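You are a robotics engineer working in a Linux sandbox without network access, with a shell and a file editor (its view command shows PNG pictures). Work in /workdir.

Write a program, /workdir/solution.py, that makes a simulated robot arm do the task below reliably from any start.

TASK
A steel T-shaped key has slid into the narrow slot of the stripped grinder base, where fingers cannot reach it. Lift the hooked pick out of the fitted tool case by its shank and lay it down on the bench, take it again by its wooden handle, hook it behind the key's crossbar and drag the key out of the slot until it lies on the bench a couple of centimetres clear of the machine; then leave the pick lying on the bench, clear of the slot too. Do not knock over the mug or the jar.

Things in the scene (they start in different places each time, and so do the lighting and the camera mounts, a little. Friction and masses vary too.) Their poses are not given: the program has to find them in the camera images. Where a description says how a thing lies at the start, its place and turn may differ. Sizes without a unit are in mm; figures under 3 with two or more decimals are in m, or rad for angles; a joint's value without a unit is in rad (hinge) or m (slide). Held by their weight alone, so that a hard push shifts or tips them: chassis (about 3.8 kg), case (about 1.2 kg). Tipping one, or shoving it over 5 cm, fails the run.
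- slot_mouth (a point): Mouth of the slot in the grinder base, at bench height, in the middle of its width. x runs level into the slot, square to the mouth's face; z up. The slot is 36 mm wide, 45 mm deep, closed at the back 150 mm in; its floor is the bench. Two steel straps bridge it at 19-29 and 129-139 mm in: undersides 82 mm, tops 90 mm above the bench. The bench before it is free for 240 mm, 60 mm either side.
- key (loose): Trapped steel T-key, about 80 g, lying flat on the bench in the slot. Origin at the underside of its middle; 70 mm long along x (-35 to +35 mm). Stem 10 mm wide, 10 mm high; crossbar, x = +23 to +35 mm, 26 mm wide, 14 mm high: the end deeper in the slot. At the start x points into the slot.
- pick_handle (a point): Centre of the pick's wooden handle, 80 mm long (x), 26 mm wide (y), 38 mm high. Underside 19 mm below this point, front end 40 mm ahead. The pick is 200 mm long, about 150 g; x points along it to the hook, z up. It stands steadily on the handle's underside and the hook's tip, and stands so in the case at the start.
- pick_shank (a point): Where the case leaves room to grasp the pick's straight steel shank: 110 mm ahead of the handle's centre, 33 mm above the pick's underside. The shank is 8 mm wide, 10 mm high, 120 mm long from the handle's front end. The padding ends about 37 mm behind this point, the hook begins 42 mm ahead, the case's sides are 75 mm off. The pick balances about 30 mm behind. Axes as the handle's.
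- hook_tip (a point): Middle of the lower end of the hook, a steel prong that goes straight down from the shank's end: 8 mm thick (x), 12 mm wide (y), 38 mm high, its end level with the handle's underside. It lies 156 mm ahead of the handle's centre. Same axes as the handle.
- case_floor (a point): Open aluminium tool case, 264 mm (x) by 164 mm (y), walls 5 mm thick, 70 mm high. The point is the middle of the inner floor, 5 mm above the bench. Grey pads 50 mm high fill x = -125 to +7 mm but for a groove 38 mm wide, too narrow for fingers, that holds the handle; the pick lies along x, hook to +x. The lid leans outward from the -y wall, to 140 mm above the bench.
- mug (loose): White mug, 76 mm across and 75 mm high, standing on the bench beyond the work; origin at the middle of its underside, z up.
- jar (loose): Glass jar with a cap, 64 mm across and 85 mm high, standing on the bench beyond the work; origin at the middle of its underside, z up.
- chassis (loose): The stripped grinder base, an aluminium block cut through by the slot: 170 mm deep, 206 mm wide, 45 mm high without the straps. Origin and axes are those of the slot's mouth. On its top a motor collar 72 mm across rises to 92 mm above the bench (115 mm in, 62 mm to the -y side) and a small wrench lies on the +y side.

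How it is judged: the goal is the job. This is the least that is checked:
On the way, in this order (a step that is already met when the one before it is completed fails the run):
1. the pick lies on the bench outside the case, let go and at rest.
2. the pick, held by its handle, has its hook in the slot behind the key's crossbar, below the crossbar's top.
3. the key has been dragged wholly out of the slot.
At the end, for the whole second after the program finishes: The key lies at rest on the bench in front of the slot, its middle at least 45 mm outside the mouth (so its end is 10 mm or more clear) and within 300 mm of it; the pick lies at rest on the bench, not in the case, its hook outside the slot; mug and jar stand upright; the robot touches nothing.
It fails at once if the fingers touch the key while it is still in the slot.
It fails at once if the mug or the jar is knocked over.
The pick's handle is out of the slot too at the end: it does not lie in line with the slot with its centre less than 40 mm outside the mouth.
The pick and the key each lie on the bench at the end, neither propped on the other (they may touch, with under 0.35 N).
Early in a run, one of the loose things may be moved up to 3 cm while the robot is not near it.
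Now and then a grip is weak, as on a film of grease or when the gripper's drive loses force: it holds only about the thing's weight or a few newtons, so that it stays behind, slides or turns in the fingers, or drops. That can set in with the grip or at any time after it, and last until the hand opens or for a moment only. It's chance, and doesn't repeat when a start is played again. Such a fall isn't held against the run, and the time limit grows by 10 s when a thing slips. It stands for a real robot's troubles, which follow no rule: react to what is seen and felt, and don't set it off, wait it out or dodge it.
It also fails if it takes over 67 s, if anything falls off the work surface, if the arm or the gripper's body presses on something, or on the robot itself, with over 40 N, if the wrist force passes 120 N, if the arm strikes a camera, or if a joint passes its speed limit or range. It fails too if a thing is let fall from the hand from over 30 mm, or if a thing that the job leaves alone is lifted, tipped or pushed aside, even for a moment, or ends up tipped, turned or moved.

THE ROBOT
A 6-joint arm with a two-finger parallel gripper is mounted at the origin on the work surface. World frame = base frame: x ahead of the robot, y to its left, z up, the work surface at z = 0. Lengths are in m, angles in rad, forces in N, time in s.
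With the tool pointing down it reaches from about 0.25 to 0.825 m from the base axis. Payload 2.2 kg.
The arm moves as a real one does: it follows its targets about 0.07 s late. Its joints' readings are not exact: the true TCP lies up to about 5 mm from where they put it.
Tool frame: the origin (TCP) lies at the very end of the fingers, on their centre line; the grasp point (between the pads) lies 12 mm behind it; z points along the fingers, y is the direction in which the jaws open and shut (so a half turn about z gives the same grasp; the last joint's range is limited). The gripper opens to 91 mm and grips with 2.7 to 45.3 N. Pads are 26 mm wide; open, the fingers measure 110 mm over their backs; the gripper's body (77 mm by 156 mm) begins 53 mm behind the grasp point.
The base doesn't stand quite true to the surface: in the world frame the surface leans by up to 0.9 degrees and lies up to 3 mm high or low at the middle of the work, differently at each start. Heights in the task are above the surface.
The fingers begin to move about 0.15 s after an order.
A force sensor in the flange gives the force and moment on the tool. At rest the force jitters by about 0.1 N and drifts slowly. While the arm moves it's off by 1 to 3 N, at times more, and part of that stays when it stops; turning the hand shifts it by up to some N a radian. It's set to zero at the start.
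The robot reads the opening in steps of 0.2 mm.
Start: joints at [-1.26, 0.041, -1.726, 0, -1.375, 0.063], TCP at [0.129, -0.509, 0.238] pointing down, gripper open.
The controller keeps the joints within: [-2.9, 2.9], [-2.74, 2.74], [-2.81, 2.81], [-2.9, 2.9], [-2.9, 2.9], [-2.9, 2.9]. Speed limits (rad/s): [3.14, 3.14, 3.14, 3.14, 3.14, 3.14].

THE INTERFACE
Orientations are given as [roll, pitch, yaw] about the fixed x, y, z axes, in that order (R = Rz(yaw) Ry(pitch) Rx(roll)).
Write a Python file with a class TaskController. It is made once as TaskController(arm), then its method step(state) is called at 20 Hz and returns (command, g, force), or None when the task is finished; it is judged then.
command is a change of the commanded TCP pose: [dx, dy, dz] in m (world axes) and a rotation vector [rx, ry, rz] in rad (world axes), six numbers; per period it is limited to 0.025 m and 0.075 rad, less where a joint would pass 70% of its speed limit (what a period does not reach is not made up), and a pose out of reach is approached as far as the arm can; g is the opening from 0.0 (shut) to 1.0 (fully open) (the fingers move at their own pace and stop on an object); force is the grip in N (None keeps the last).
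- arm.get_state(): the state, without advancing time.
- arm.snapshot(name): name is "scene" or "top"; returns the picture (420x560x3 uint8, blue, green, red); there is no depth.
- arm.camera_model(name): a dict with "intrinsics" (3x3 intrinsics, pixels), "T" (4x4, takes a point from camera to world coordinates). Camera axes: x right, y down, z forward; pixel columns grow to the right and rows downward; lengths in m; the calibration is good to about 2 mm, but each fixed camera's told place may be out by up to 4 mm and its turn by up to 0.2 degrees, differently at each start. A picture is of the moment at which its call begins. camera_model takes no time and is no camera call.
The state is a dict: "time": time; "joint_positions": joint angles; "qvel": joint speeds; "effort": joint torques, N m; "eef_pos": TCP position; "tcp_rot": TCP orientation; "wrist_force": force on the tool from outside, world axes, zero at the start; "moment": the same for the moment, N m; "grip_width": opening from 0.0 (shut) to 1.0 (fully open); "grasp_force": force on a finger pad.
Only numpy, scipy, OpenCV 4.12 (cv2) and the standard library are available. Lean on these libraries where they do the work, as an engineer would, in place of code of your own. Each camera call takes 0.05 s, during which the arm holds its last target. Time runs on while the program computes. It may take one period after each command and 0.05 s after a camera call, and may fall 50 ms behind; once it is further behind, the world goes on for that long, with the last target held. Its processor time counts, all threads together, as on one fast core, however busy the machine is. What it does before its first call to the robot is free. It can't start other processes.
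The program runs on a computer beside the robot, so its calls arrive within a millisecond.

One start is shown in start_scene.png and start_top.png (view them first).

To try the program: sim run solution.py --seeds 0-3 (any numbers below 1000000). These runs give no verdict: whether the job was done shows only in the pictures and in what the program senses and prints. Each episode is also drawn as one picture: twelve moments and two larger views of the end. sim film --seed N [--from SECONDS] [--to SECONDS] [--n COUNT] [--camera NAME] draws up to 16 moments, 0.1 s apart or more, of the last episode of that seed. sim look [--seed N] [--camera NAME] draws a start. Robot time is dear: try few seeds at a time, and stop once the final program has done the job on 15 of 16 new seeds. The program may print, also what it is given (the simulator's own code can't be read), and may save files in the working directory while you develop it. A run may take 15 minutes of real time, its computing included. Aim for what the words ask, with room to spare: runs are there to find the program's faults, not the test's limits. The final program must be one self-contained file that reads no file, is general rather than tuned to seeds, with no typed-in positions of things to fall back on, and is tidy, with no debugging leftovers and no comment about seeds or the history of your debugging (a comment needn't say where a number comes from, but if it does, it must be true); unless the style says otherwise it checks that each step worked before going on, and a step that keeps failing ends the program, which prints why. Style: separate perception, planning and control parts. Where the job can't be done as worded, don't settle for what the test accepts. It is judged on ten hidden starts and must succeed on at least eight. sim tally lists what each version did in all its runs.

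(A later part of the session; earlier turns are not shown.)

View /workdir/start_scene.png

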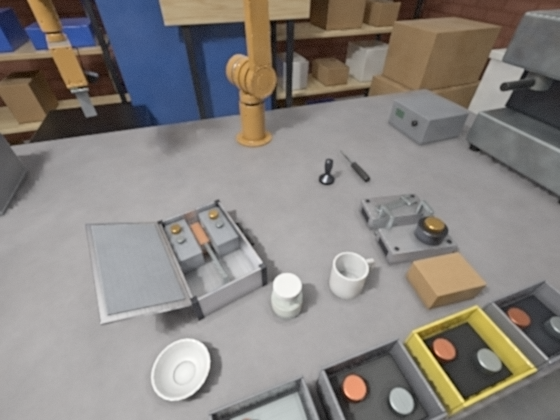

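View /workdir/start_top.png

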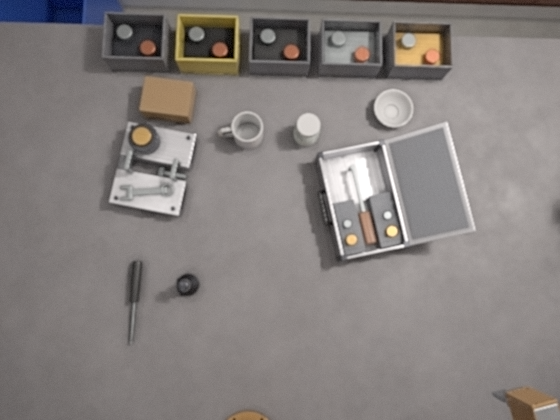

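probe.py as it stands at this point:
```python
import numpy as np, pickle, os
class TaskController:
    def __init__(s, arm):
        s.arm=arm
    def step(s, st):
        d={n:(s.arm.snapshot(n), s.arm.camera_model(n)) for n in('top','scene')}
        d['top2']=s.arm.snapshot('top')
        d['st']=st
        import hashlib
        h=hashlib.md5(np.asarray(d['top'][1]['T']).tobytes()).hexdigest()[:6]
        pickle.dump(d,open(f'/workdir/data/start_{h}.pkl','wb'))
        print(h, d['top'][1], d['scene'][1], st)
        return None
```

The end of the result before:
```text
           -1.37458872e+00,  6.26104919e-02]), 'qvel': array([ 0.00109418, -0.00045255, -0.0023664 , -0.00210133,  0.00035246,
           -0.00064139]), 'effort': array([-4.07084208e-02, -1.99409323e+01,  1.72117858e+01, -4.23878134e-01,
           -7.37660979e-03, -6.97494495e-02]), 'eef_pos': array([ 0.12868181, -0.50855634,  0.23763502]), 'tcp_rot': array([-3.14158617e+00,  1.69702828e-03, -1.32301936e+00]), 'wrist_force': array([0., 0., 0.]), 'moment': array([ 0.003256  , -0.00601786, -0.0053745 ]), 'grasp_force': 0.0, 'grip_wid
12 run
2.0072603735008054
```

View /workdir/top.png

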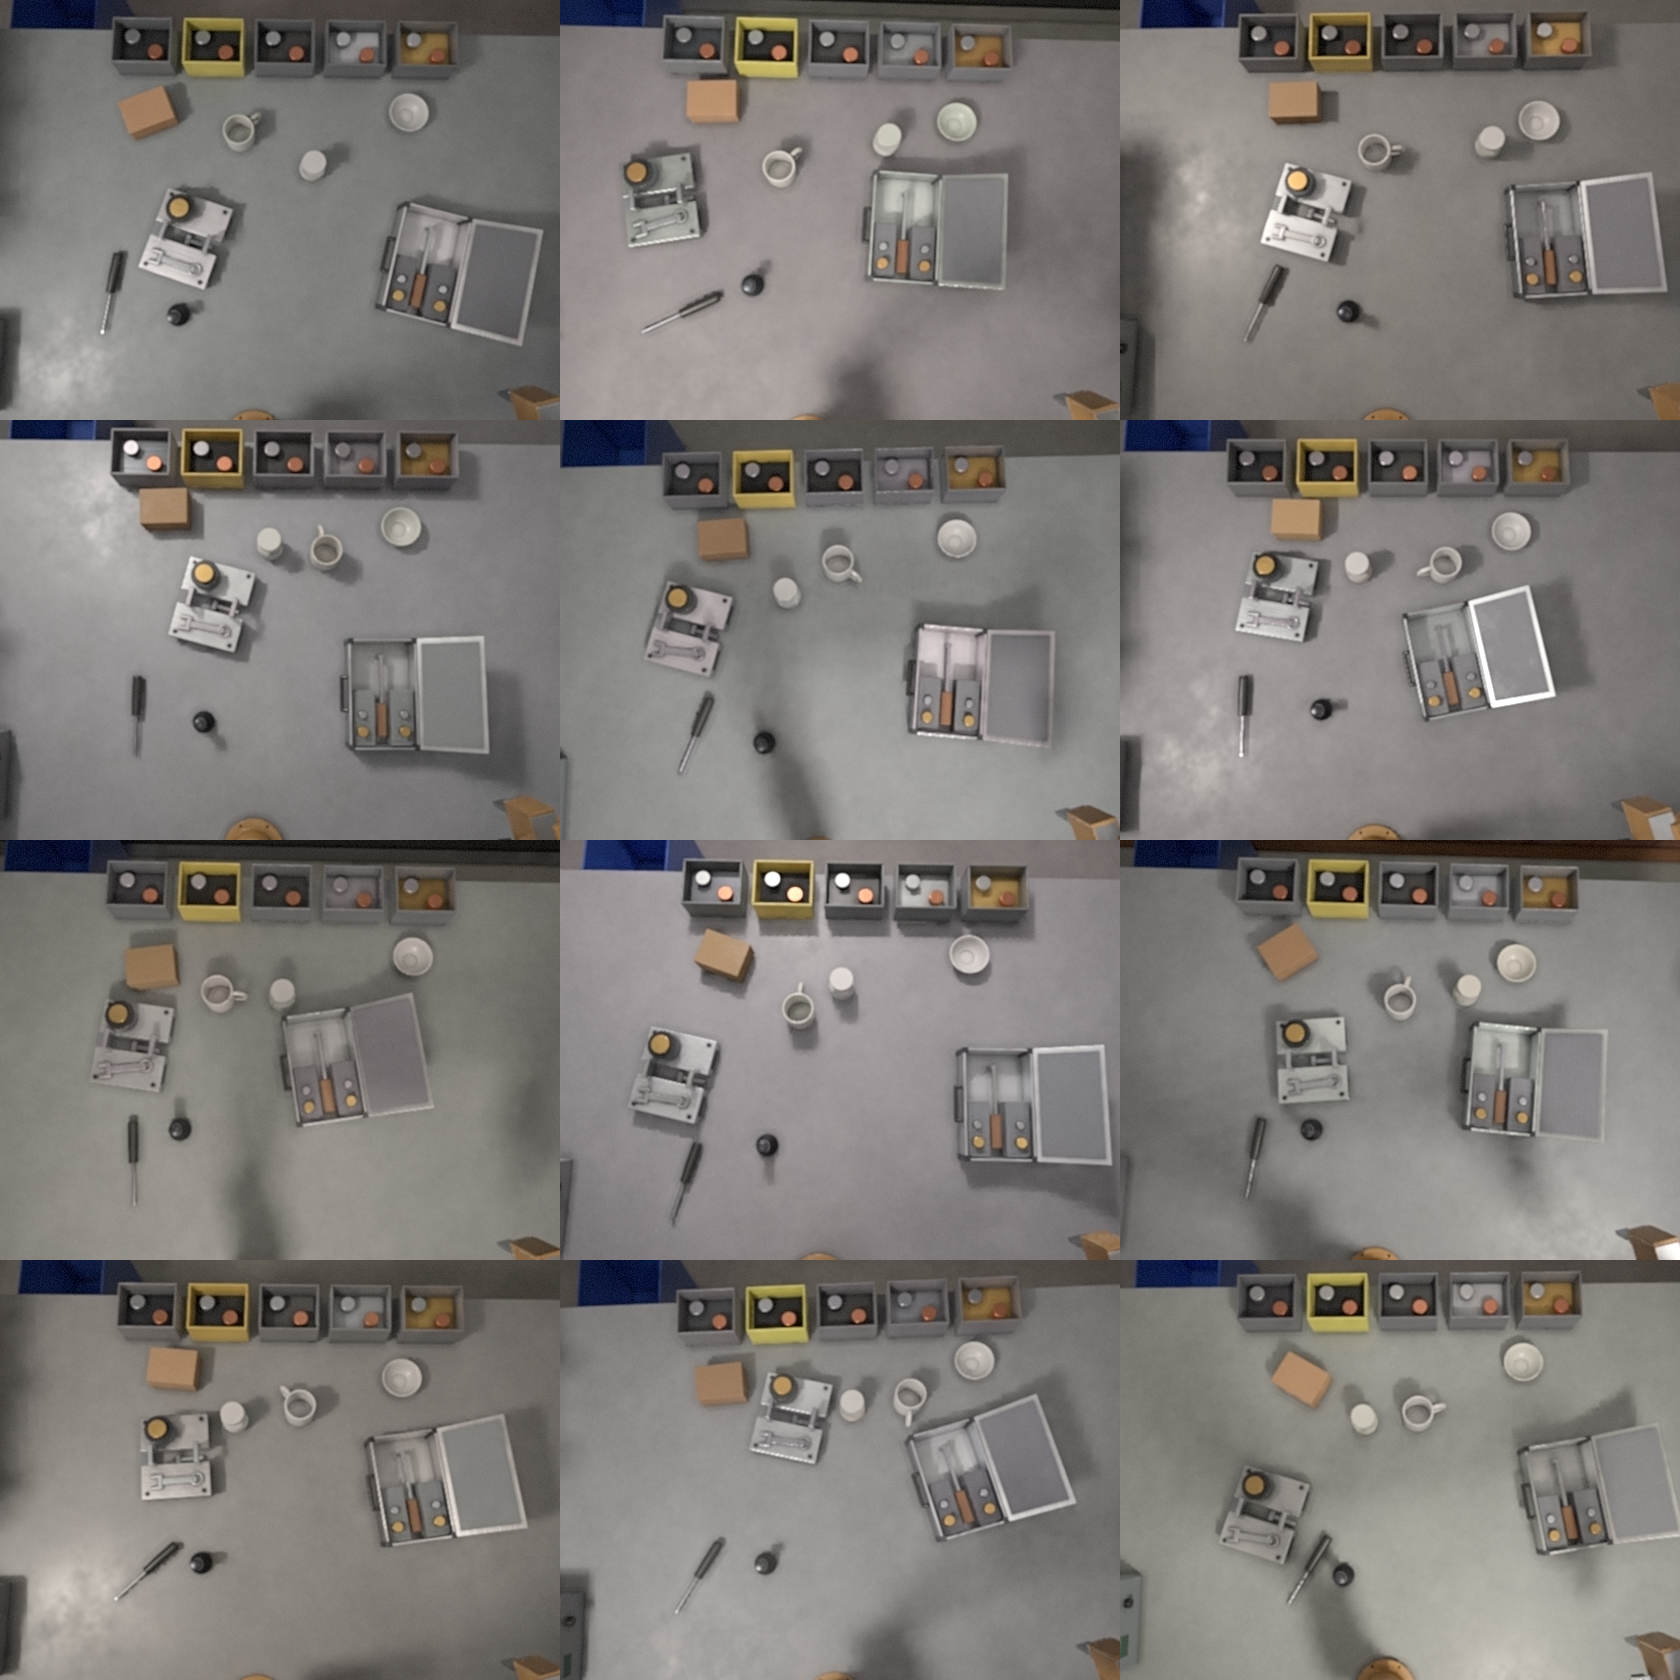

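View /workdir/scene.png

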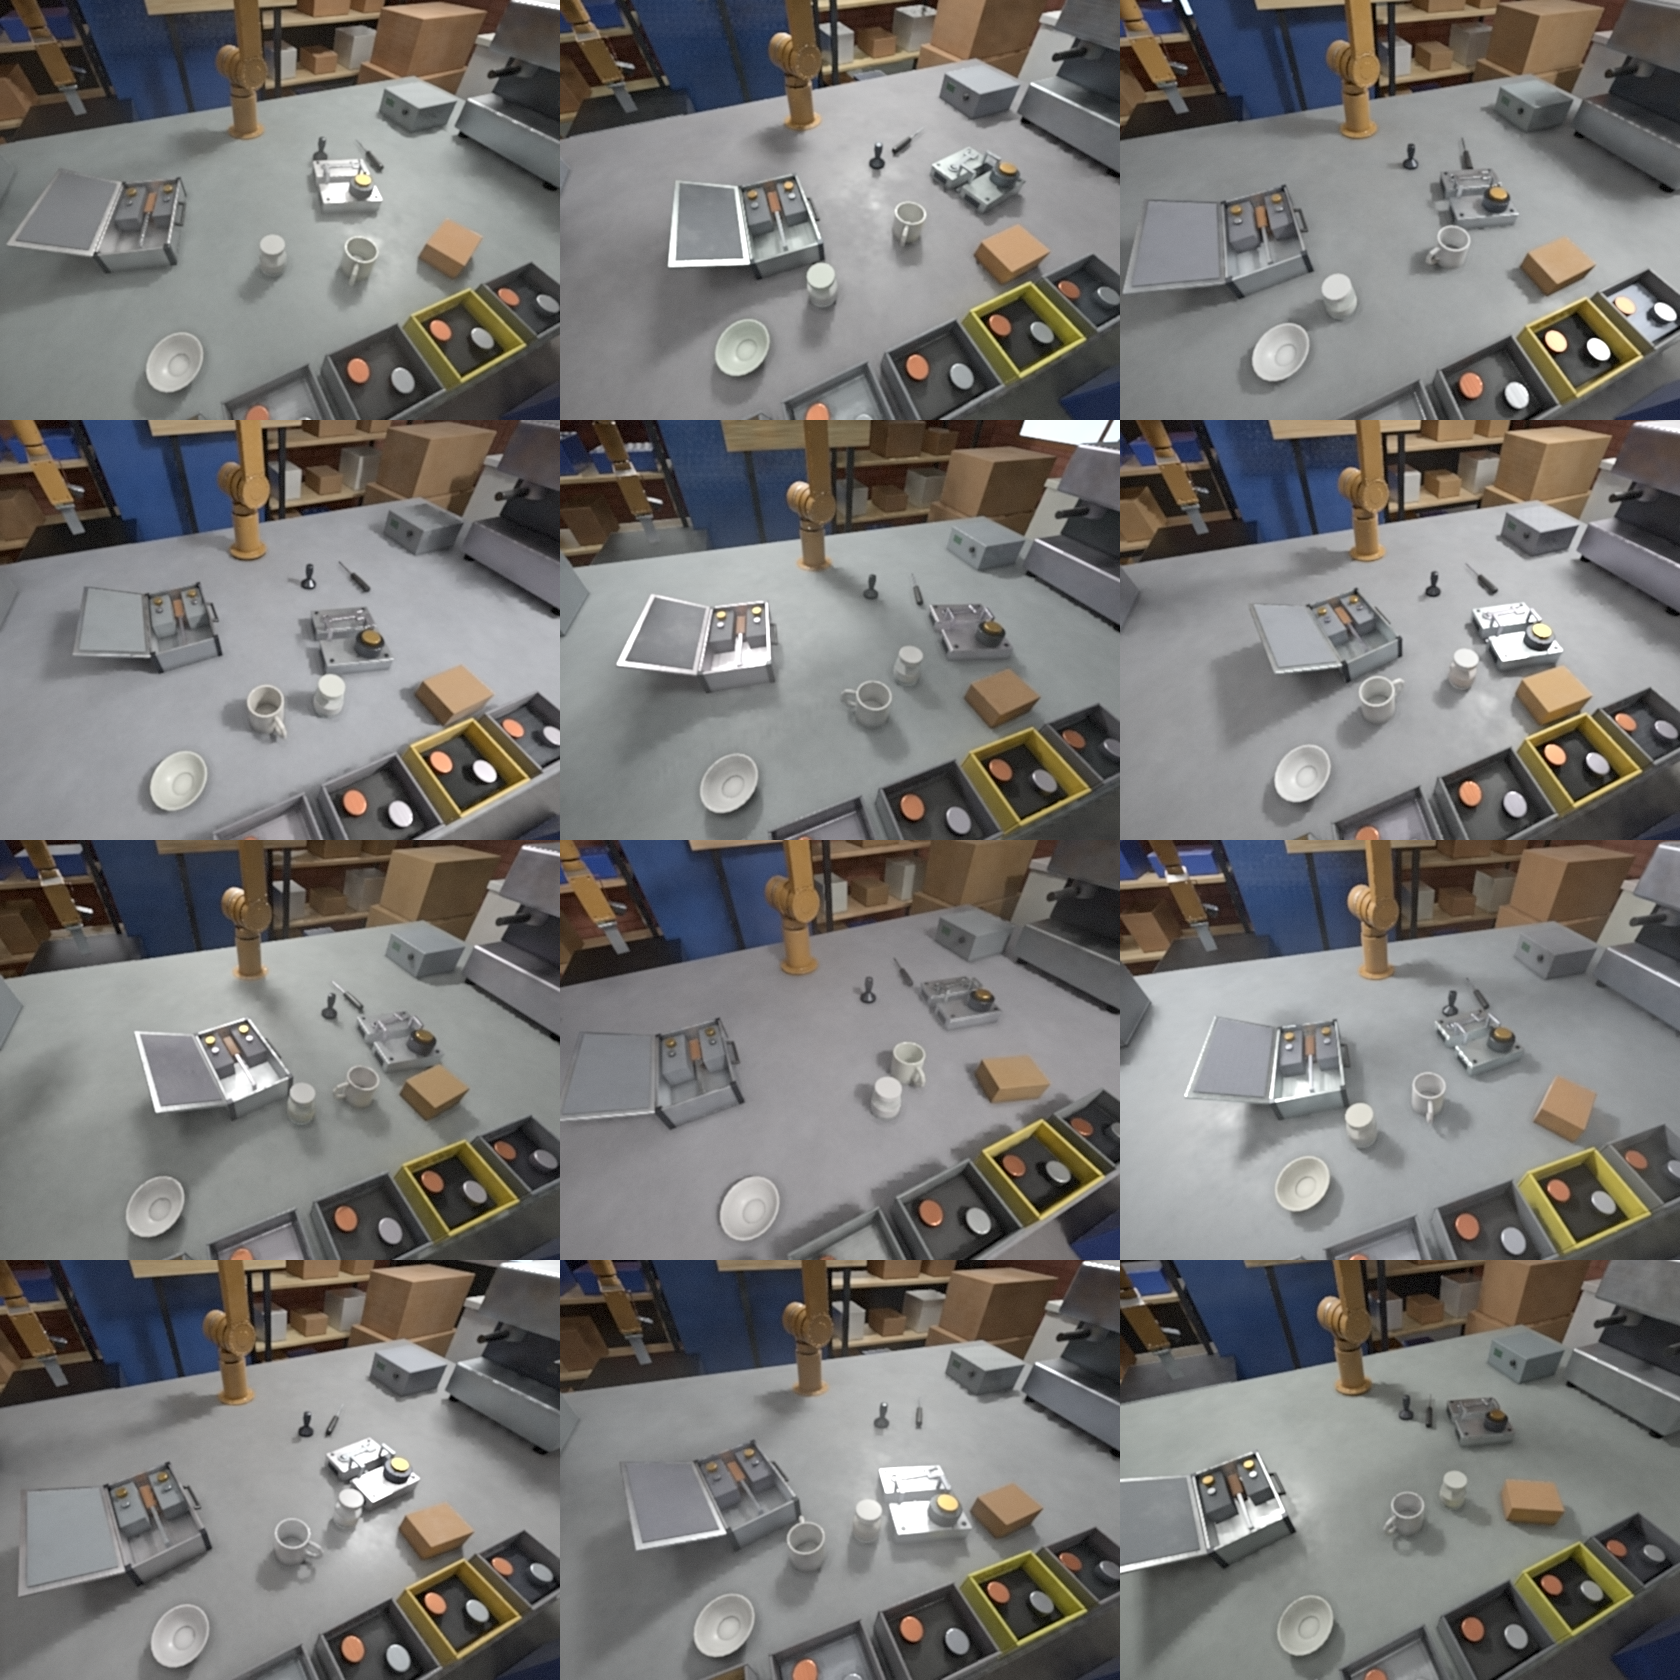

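```bash
cd /workdir; cat > dev1.py <<'E'
import cv2,pickle,numpy as np
from scipy import ndimage, optimize
D=[pickle.load(open(f'data/s{i}.pkl','rb')) for i in range(12)]
def proj(m,P):
    T=m['T'];c=(P-T[:3,3])@T[:3,:3];u=c@m['intrinsics'].T;return u[...,:2]/u[...,2:]
def back(m,uv,z):
    T=m['T'];d=T[:3,:3]@np.linalg.solve(m['intrinsics'],[*uv,1]);return T[:3,3]+d*(z-T[2,3])/d[2]
def tf(p,P):
    c,s=np.cos(p[2]),np.sin(p[2]);return P@np.array([[c,s,0],[-s,c,0],[0,0,1]])+[p[0],p[1],0]
def rect(img,m,p,z,xr,yr,res=.0005):
    X,Y=np.meshgrid(np.arange(*xr,res),np.arange(yr[1],yr[0],-res))
    u=proj(m,tf(p,np.stack([X,Y,0*X+z],-1))).astype('f4');return cv2.remap(img,u[...,0],u[...,1],cv2.INTER_CUBIC)
def segs(L):
    A=[];B=[]
    for a,b in L:
        a=np.array(a)/1e3;b=np.array(b)/1e3;n=max(2,int(np.linalg.norm(b-a)/.005))
        t=(np.arange(n)+.5)/n;A+=list(a+t[:,None]*(b-a));B+=[(b-a)/np.linalg.norm(b-a)]*n
    return np.array(A),np.array(B)
def grad(img,s):
    g=cv2.GaussianBlur(np.log(img.astype('f4').mean(2)+10),(0,0),s)
    gx=cv2.Sobel(g,-1,1,0)/8;gy=cv2.Sobel(g,-1,0,1)/8;n=np.sqrt(gx**2+gy**2+.06**2);return gx/n,gy/n
def score(G,m,p,M):
    u=proj(m,tf(p,M[0]));t=proj(m,tf(p,M[0]+1e-3*M[1]))-u;t/=np.linalg.norm(t,axis=1)[:,None]
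    gx,gy=[ndimage.map_coordinates(g,u.T[::-1],order=1) for g in G]
    return np.mean(abs(gx*t[:,1]-gy*t[:,0]))
def loop(P,z): return [((*P[i],z),(*P[(i+1)%len(P)],z)) for i in range(len(P))]
CH=segs(loop([(0,18),(0,103),(170,103),(170,-103),(0,-103),(0,-18),(150,-18),(150,18)],45))
CA=segs(loop([(-132,-82),(132,-82),(132,82),(-132,82)],70)+loop([(-127,-77),(127,-77),(127,77),(-127,77)],70)+loop([(-125,19),(7,19),(7,75),(-125,75)],55)+loop([(-125,-19),(7,-19),(7,-75),(-125,-75)],55))
caps=[(179,208),(76,173),(180,181),(205,153),(118,177),(145,146),(118,174),(100,204),(175,192),(157,168),(223,126),(135,225)]
hs=[(417,290),(343,259),(431,267),(382,300),(387,287),(331,269),(327,255),(436,291),(380,267),(415,255),(403,246),(448,263)]
if __name__=='__main__':
  out=[];o2=[];PP=[]
  for d,c,h in zip(D,caps,hs):
    img,m=d['top'];G=grad(img,.7);r=[]
    for M,w,loc,y0 in((CH,back(m,c,.092),[.115,-.062,0],1.4),(CA,back(m,h,.043),[-.066,0,0],0)):
        best=[]
        for y in np.arange(y0-.5,y0+.5,.05):
            p=np.r_[(w-tf([0,0,y],np.array(loc)))[:2],y]
            o=optimize.minimize(lambda q:-score(G,m,q,M),p,method='Nelder-Mead',options=dict(initial_simplex=p+np.vstack([np.zeros(3),np.diag([.004,.004,.03])]),xatol=1e-4))
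            best.append((o.fun,*o.x))
        b=min(best);r.append(b[1:]);print(np.round(b,3),end=' ')
    print();PP.append(r)
    out.append(rect(img,m,r[0],.045,(-.03,.19),(-.12,.12)));o2.append(rect(img,m,r[1],.043,(-.15,.15),(-.1,.1),.0007))
  pickle.dump(PP,open('data/pp.pkl','wb'))
  for o,n in((out,'a'),(o2,'b')):cv2.imwrite(n+'.png',np.vstack([np.hstack(o[i:i+4]) for i in(0,4,8)]))
E
python3 dev1.py
```

View /workdir/a.png

View /workdir/b.png

```text
[-0.82   0.46   0.095  1.255] [-0.714  0.431 -0.403 -0.239] 
[-0.735  0.594  0.286  1.741] [-0.703  0.523 -0.222 -0.052] 
[-0.83   0.524  0.119  1.295] [-0.745  0.477 -0.377  0.067] 
[-0.83   0.581  0.03   1.325] [-0.731  0.381 -0.309  0.013] 
[-0.819  0.568  0.23   1.293] [-0.714  0.442 -0.324 -0.112] 
[-0.778  0.626  0.16   1.394] [-0.785  0.474 -0.177  0.197] 
[-0.706  0.569  0.212  1.445] [-0.671  0.532 -0.168  0.159] 
[-0.751  0.475  0.29   1.365] [-0.684  0.439 -0.411  0.01 ] 
[-0.842  0.535  0.083  1.656] [-0.73   0.49  -0.302 -0.074] 
[-0.744  0.61   0.134  1.654] [-0.723  0.535 -0.359  0.156] 
[-0.788  0.679  0.008  1.329] [-0.71   0.529 -0.313  0.254] 
[-0.703  0.403  0.22   1.265] [-0.689  0.469 -0.438  0.16 ]
```

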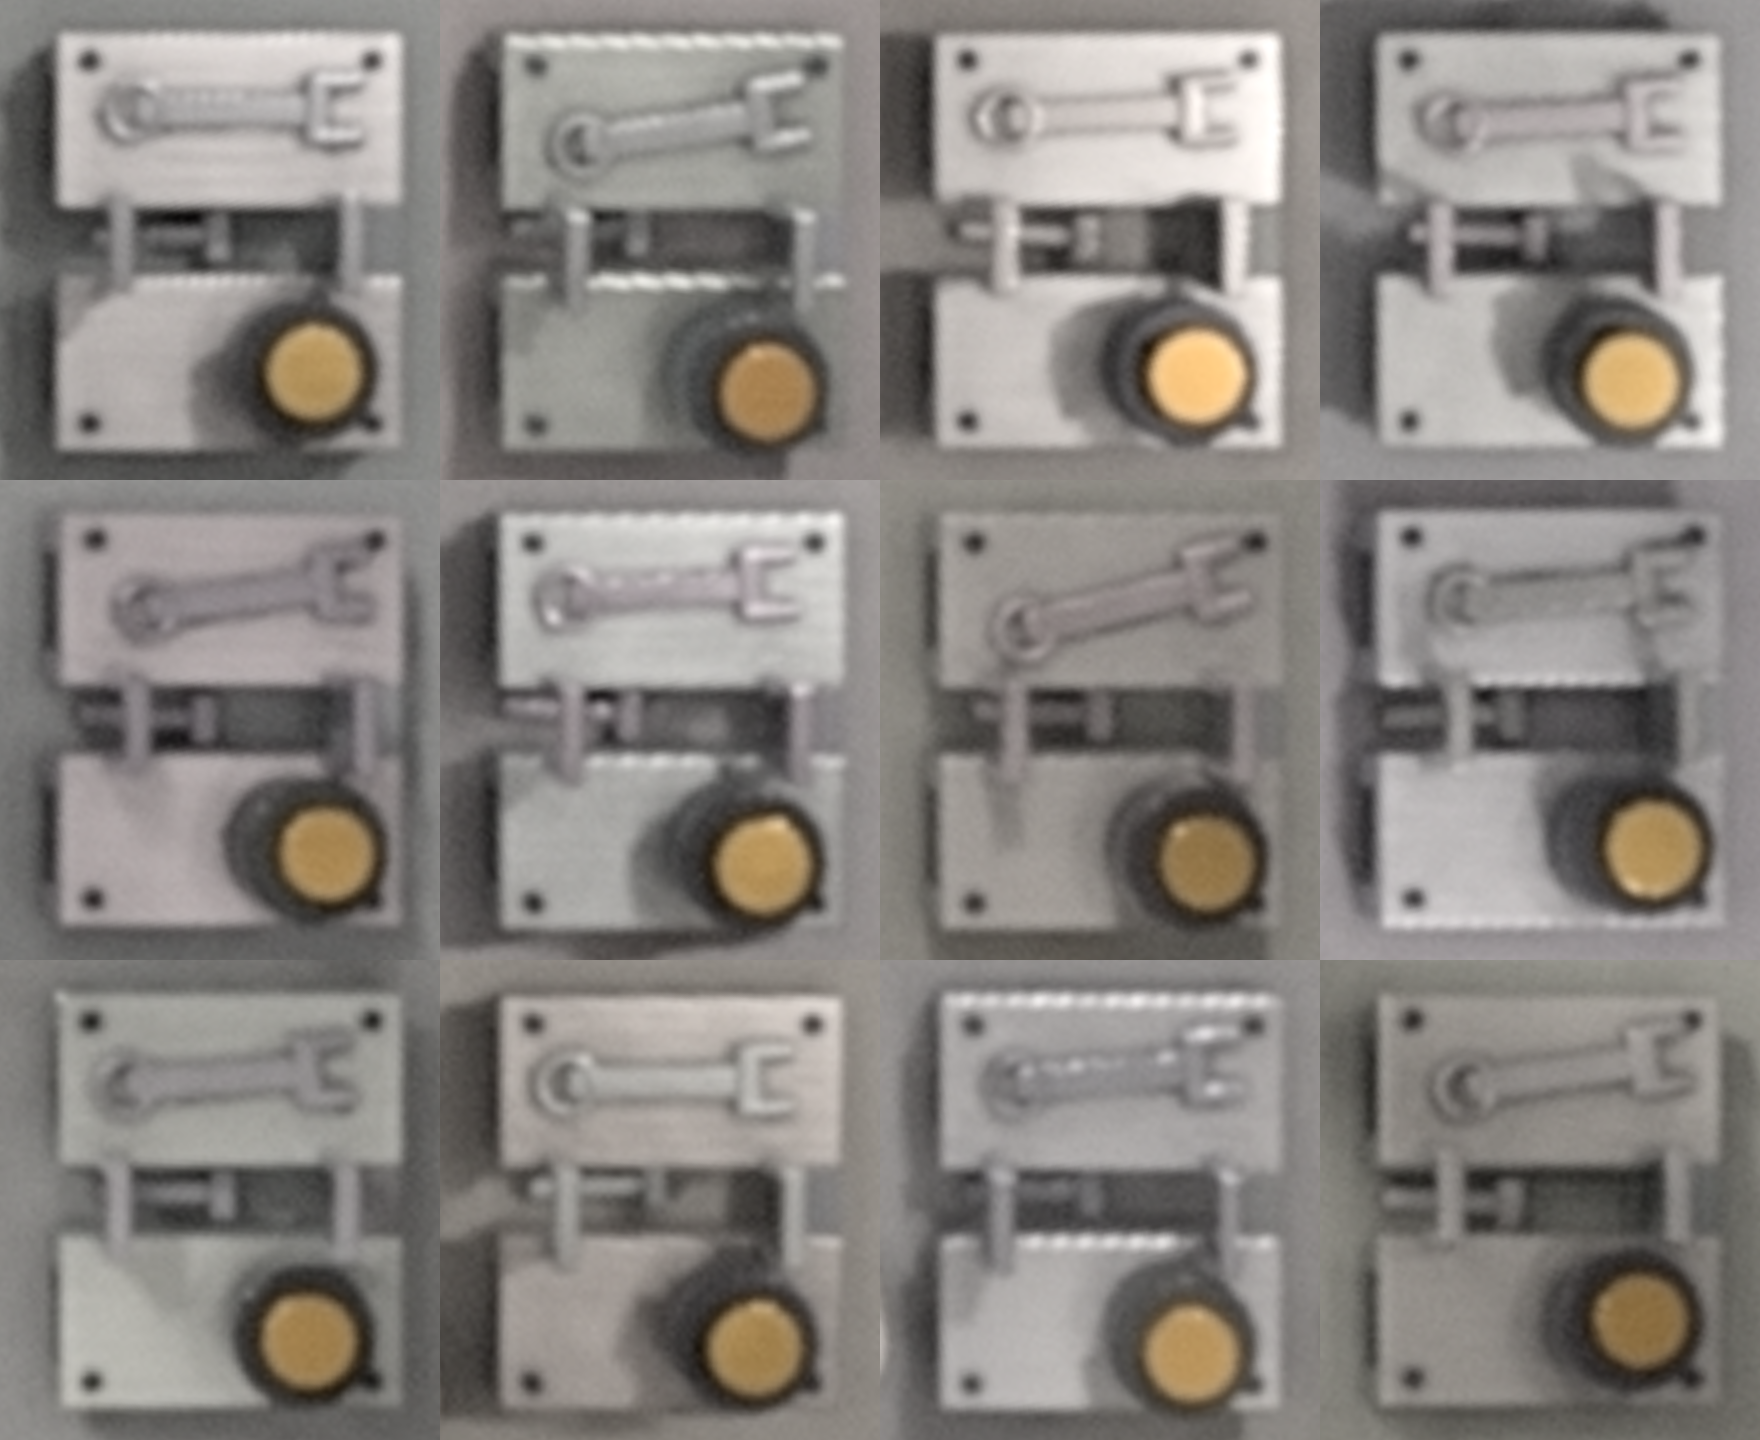

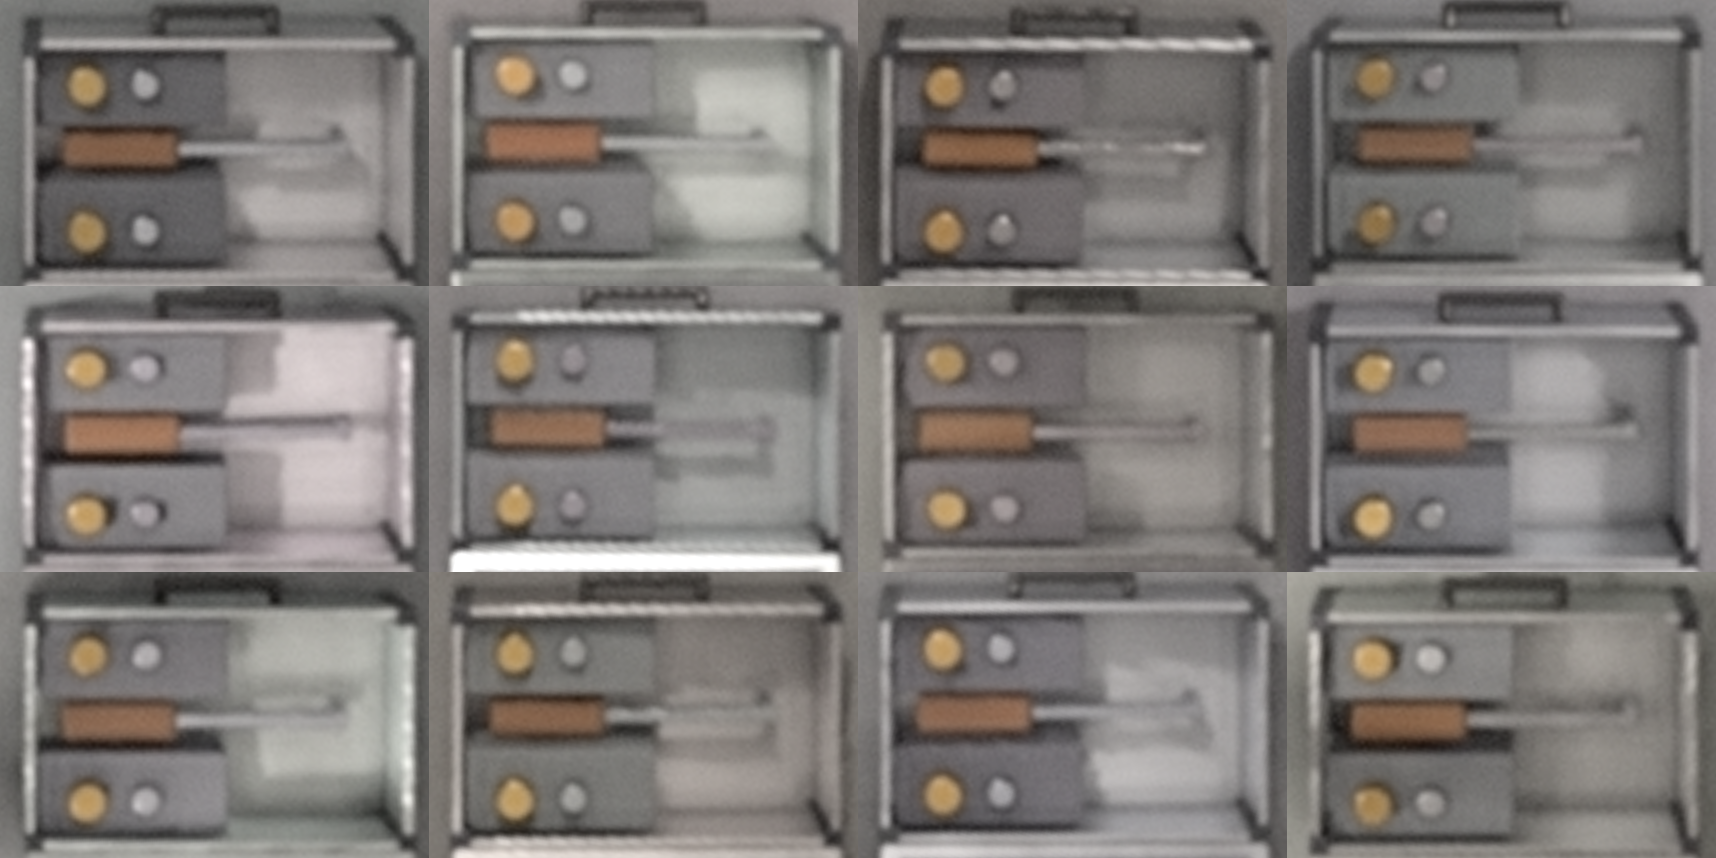

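```bash
cd /workdir; cat > dev2.py <<'E'
from dev1 import *
PP=pickle.load(open('data/pp.pkl','rb'));out=[]
for d,r in zip(D,PP):
    img,m=d['top'];o=rect(img,m,r[0],.08,(-.34,.1),(-.2,.2),.001)
    for y in(-60,60,-78,78):cv2.line(o,(100,200-y),(340,200-y),(0,0,255) if abs(y)==60 else (255,0,0),1)
    out.append(o)
cv2.imwrite('a.png',np.vstack([np.hstack(out[i:i+4]) for i in(0,4,8)]))
E
python3 dev2.py
```

View /workdir/a.png

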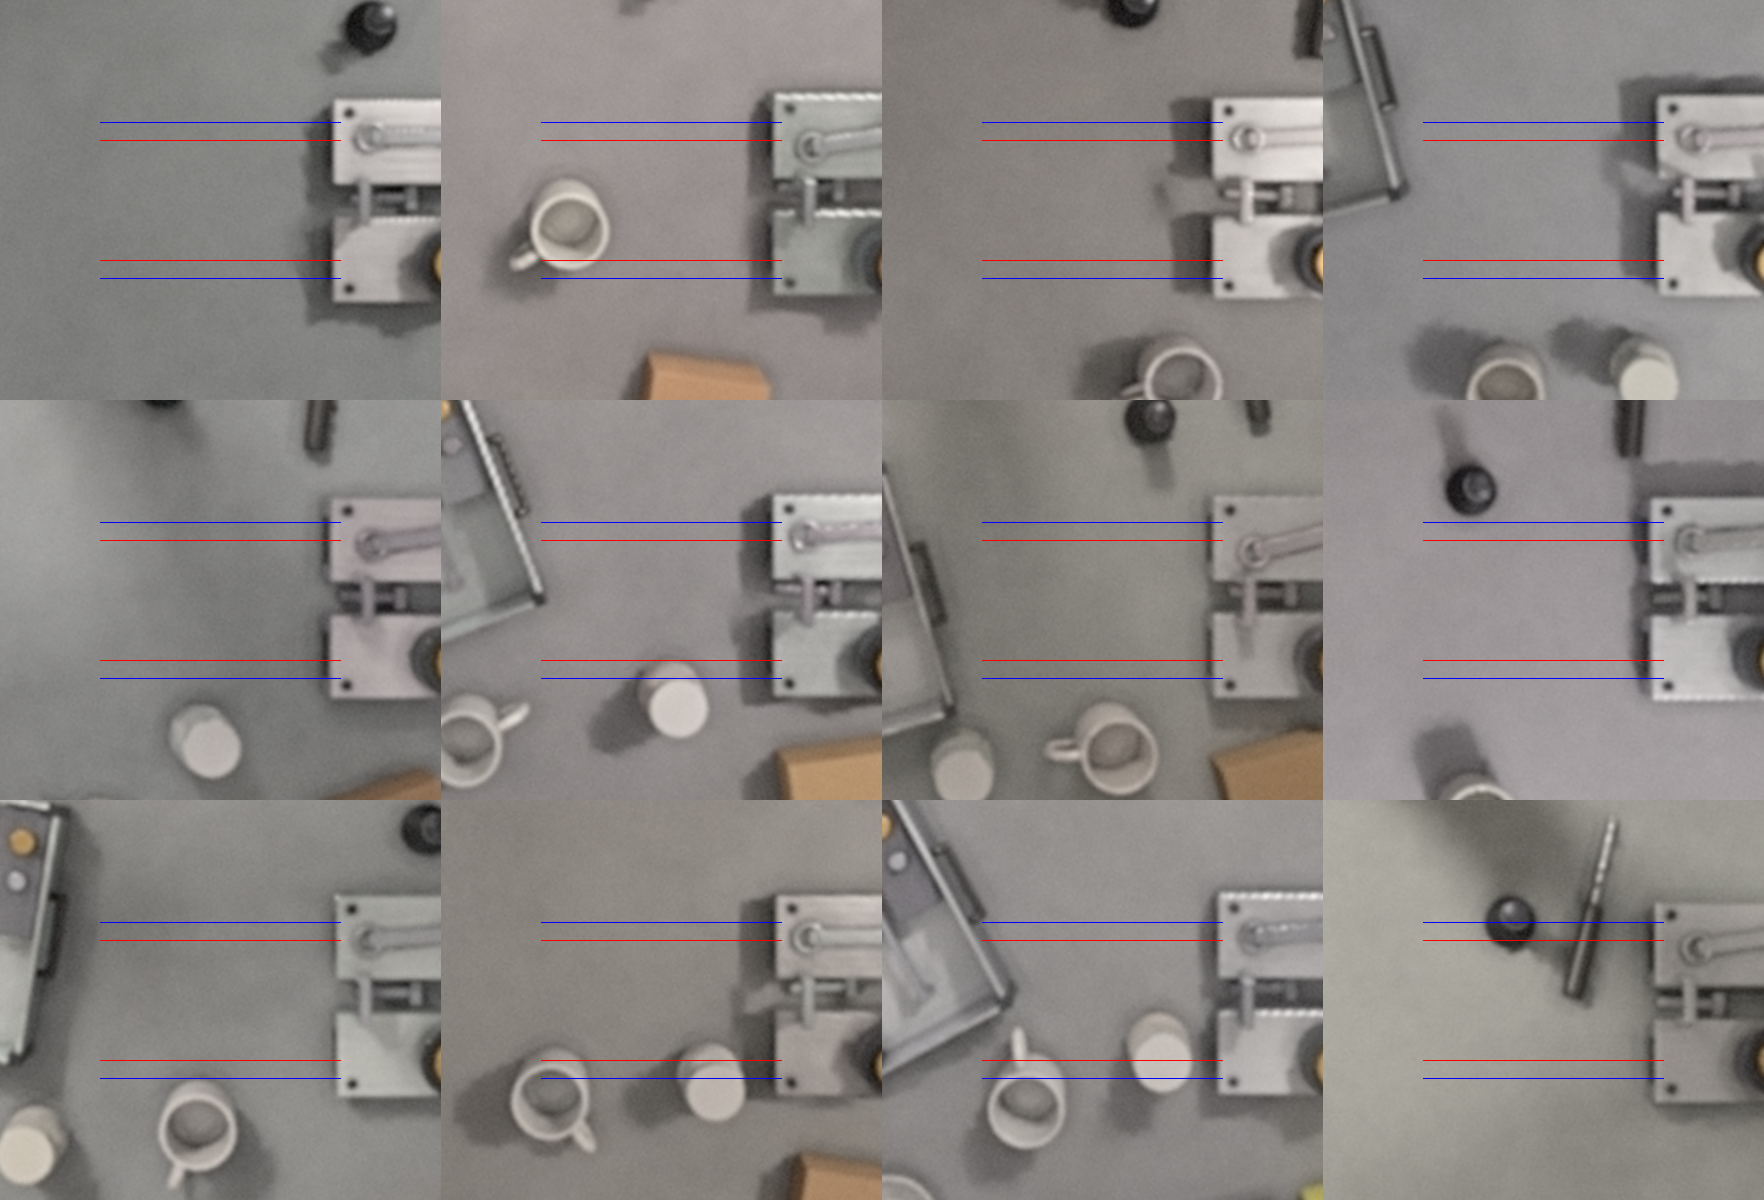

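```bash
cd /workdir; sim run probe.py --seeds 12-47 > probe.log; i=12; for h in $(grep -oE "^    [0-9a-f]{6} " probe.log); do mv data/start_$h.pkl data/s$i.pkl; i=$((i+1)); done
cat > dev3.py <<'E'
from dev1 import *
D=[pickle.load(open(f'data/s{i}.pkl','rb')) for i in range(48)]
out=[];PP=[]
for i,d in enumerate(D):
    img,m=d['top'];G=grad(img,.7);G2=grad(img,1.5)
    f=img.astype('f4');w=(f[...,2]-f[...,0])/(f.sum(2)+30)
    n,l,st,c=cv2.connectedComponentsWithStats((w>.11).astype('u1'));best=[]
    for k in range(1,n):
        if 150<st[k,4]<600 and c[k][1]>85:
            W=back(m,c[k],.092)
            ps=[np.r_[(W-tf([0,0,y],np.array([.115,-.062,0])))[:2],y] for y in np.arange(0,6.28,.06)]
            p=max(ps,key=lambda q:score(G2,m,q,CH))
            o=optimize.minimize(lambda q:-score(G,m,q,CH),p,method='Nelder-Mead',options=dict(initial_simplex=p+np.vstack([np.zeros(3),np.diag([.004,.004,.03])]),xatol=1e-4))
            best.append((o.fun,*o.x))
    b=min(best);print(i,np.round(b,3));PP.append(b[1:])
    o=rect(img,m,b[1:],.0,(-.32,.12),(-.18,.18),.0015)
    for y in(-60,60):cv2.line(o,(53,120-y*2//3),(213,120-y*2//3),(0,0,255),1)
    cv2.putText(o,str(i),(5,20),0,.6,(0,255,255),2);out.append(o)
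pickle.dump(PP,open('data/ch.pkl','wb'))
cv2.imwrite('a.png',np.vstack([np.hstack(out[i:i+6]) for i in range(0,48,6)]))
E
python3 dev3.py
```

View /workdir/a.png

```text
0 [-0.82   0.46   0.095  1.255]
1 [-0.735  0.594  0.286  1.741]
2 [-0.83   0.524  0.119  1.295]
3 [-0.83   0.581  0.03   1.325]
4 [-0.819  0.568  0.23   1.293]
5 [-0.778  0.626  0.16   1.394]
6 [-0.706  0.569  0.212  1.444]
7 [-0.751  0.475  0.29   1.365]
8 [-0.842  0.535  0.083  1.656]
9 [-0.744  0.61   0.134  1.654]
10 [-0.788  0.679  0.008  1.329]
11 [-0.703  0.403  0.22   1.265]
12 [-0.874  0.621  0.234  1.352]
13 [-0.813  0.509  0.167  1.382]
14 [-0.845  0.477  0.23   1.704]
15 [-0.839  0.594  0.153  1.276]
16 [-0.731  0.558  0.194  1.433]
17 [-0.785  0.531  0.078  1.439]
18 [-0.813  0.6    0.198  1.299]
19 [-0.852  0.583  0.09   1.285]
20 [-0.831  0.543  0.108  1.526]
21 [-0.825  0.605  0.103  1.295]
22 [-0.869  0.609  0.025  1.591]
23 [-0.83   0.505  0.264  1.313]
24 [-0.861  0.493  0.163  1.517]
25 [-0.828  0.615 -0.01   1.44 ]
26 [-0.784  0.43   0.045  1.617]
27 [-0.839  0.604  0.029  1.417]
28 [-0.837  0.621  0.227  1.273]
29 [-0.876  0.629  0.037  1.389]
30 [-0.857  0.465  0.118  1.562]
31 [-0.754  0.626  0.186  1.51 ]
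32 [-0.827  0.433  0.238  1.425]
33 [-0.817  0.59   0.076  1.377]
34 [-0.85   0.522  0.103  1.587]
35 [-0.762  0.626  0.096  1.741]
36 [-0.842  0.48   0.245  1.462]
37 [-0.832  0.542  0.087  1.617]
38 [-0.834  0.549  0.083  1.584]
39 [-0.858  0.631  0.205  1.411]
40 [-0.786  0.592  0.1    1.281]
41 [-0.839  0.491  0.077  1.682]
42 [-0.81   0.621  0.124  1.604]
43 [-0.788  0.599  0.175  1.687]
44 [-0.83   0.468  0.045  1.756]
45 [-0.754  0.59   0.146  1.671]
46 [-0.737  0.633  0.168  1.569]
47 [-0.832  0.589  0.182  1.306]
```

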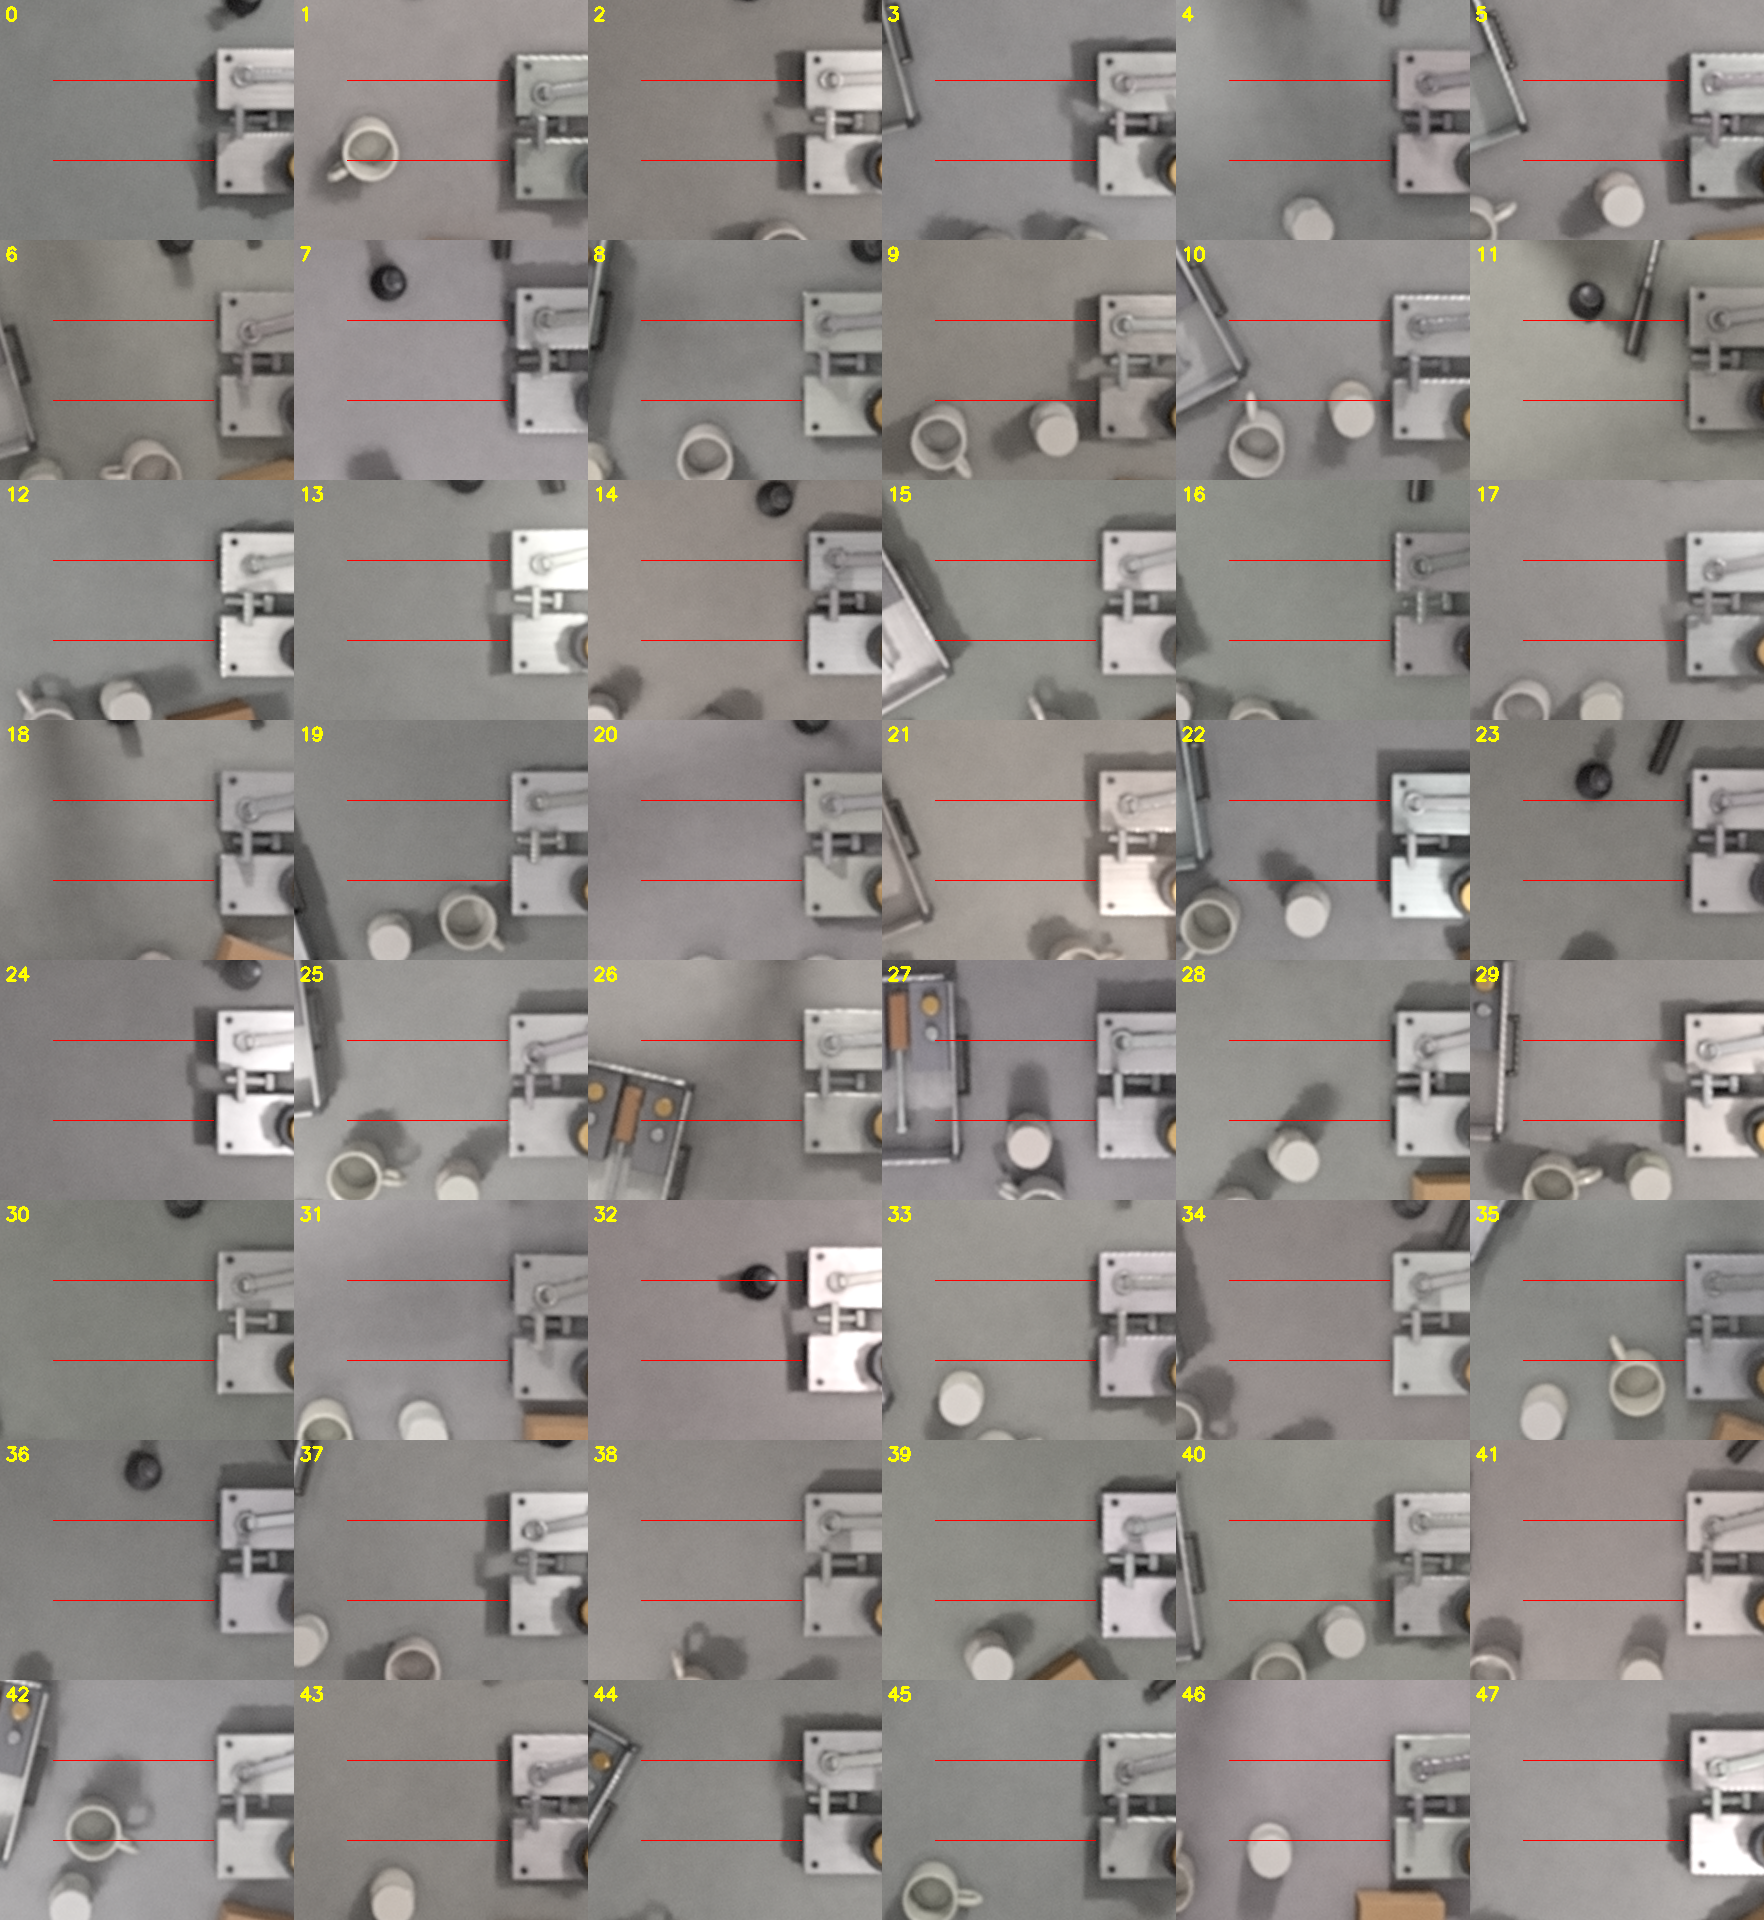

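```bash
cd /workdir; cat > dev4.py <<'E'
from dev1 import *
D=[pickle.load(open(f'data/s{i}.pkl','rb')) for i in range(48)]
PP=pickle.load(open('data/ch.pkl','rb'))
B=[]
for d,p in zip(D,PP):
    img,m=d['top'];r=[]
    for b in((.015,.09),(.015,-.09),(.156,.09)):
        o=rect(img,m,p,.045,(b[0]-.008,b[0]+.008),(b[1]-.008,b[1]+.008),.00025).astype('f4').mean(2)
        o=cv2.GaussianBlur(o,(0,0),5);y,x=np.unravel_index(o.argmin(),o.shape);r+=[b[0]-.008+x*.00025,b[1]+.008-y*.00025]
    B.append(r)
print(np.median(B,0)*1e3,np.std(B,0)*1e3)
out=[]
for i,c in ((1,(220,168)),(10,(292,145)),(0,(178,314)),(3,(203,301)),(3,(138,290)),(3,(326,130))):
    img,m=D[i]['top'];w=back(m,c,.04)
    a=rect(img,m,(w[0],w[1],0),.08 if c[1]<200 else 0.01,(-.1,.1),(-.1,.1),.000667)[:300,:300]
    img,m=D[i]['scene'];u=proj(m,w).astype(int);b=cv2.resize(img[u[1]-30:u[1]+30,u[0]-30:u[0]+30],(300,300),interpolation=cv2.INTER_CUBIC)
    o=u-30
    for z in range(0,101,20):
        q=((proj(m,np.r_[w[:2],z/1e3])-o+.5)*5).astype(int);cv2.circle(b,tuple(q),2,(0,0,255),-1)
    out.append(np.vstack([a,b]))
cv2.imwrite('a.png',np.hstack(out))
E
python3 dev4.py
```

View /workdir/a.png

```text
[ 16.25   89.875  16.25  -90.25  156.     89.75 ] [1.08012345 1.11598189 0.97292726 1.03349661 1.16773575 1.14022063]
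```

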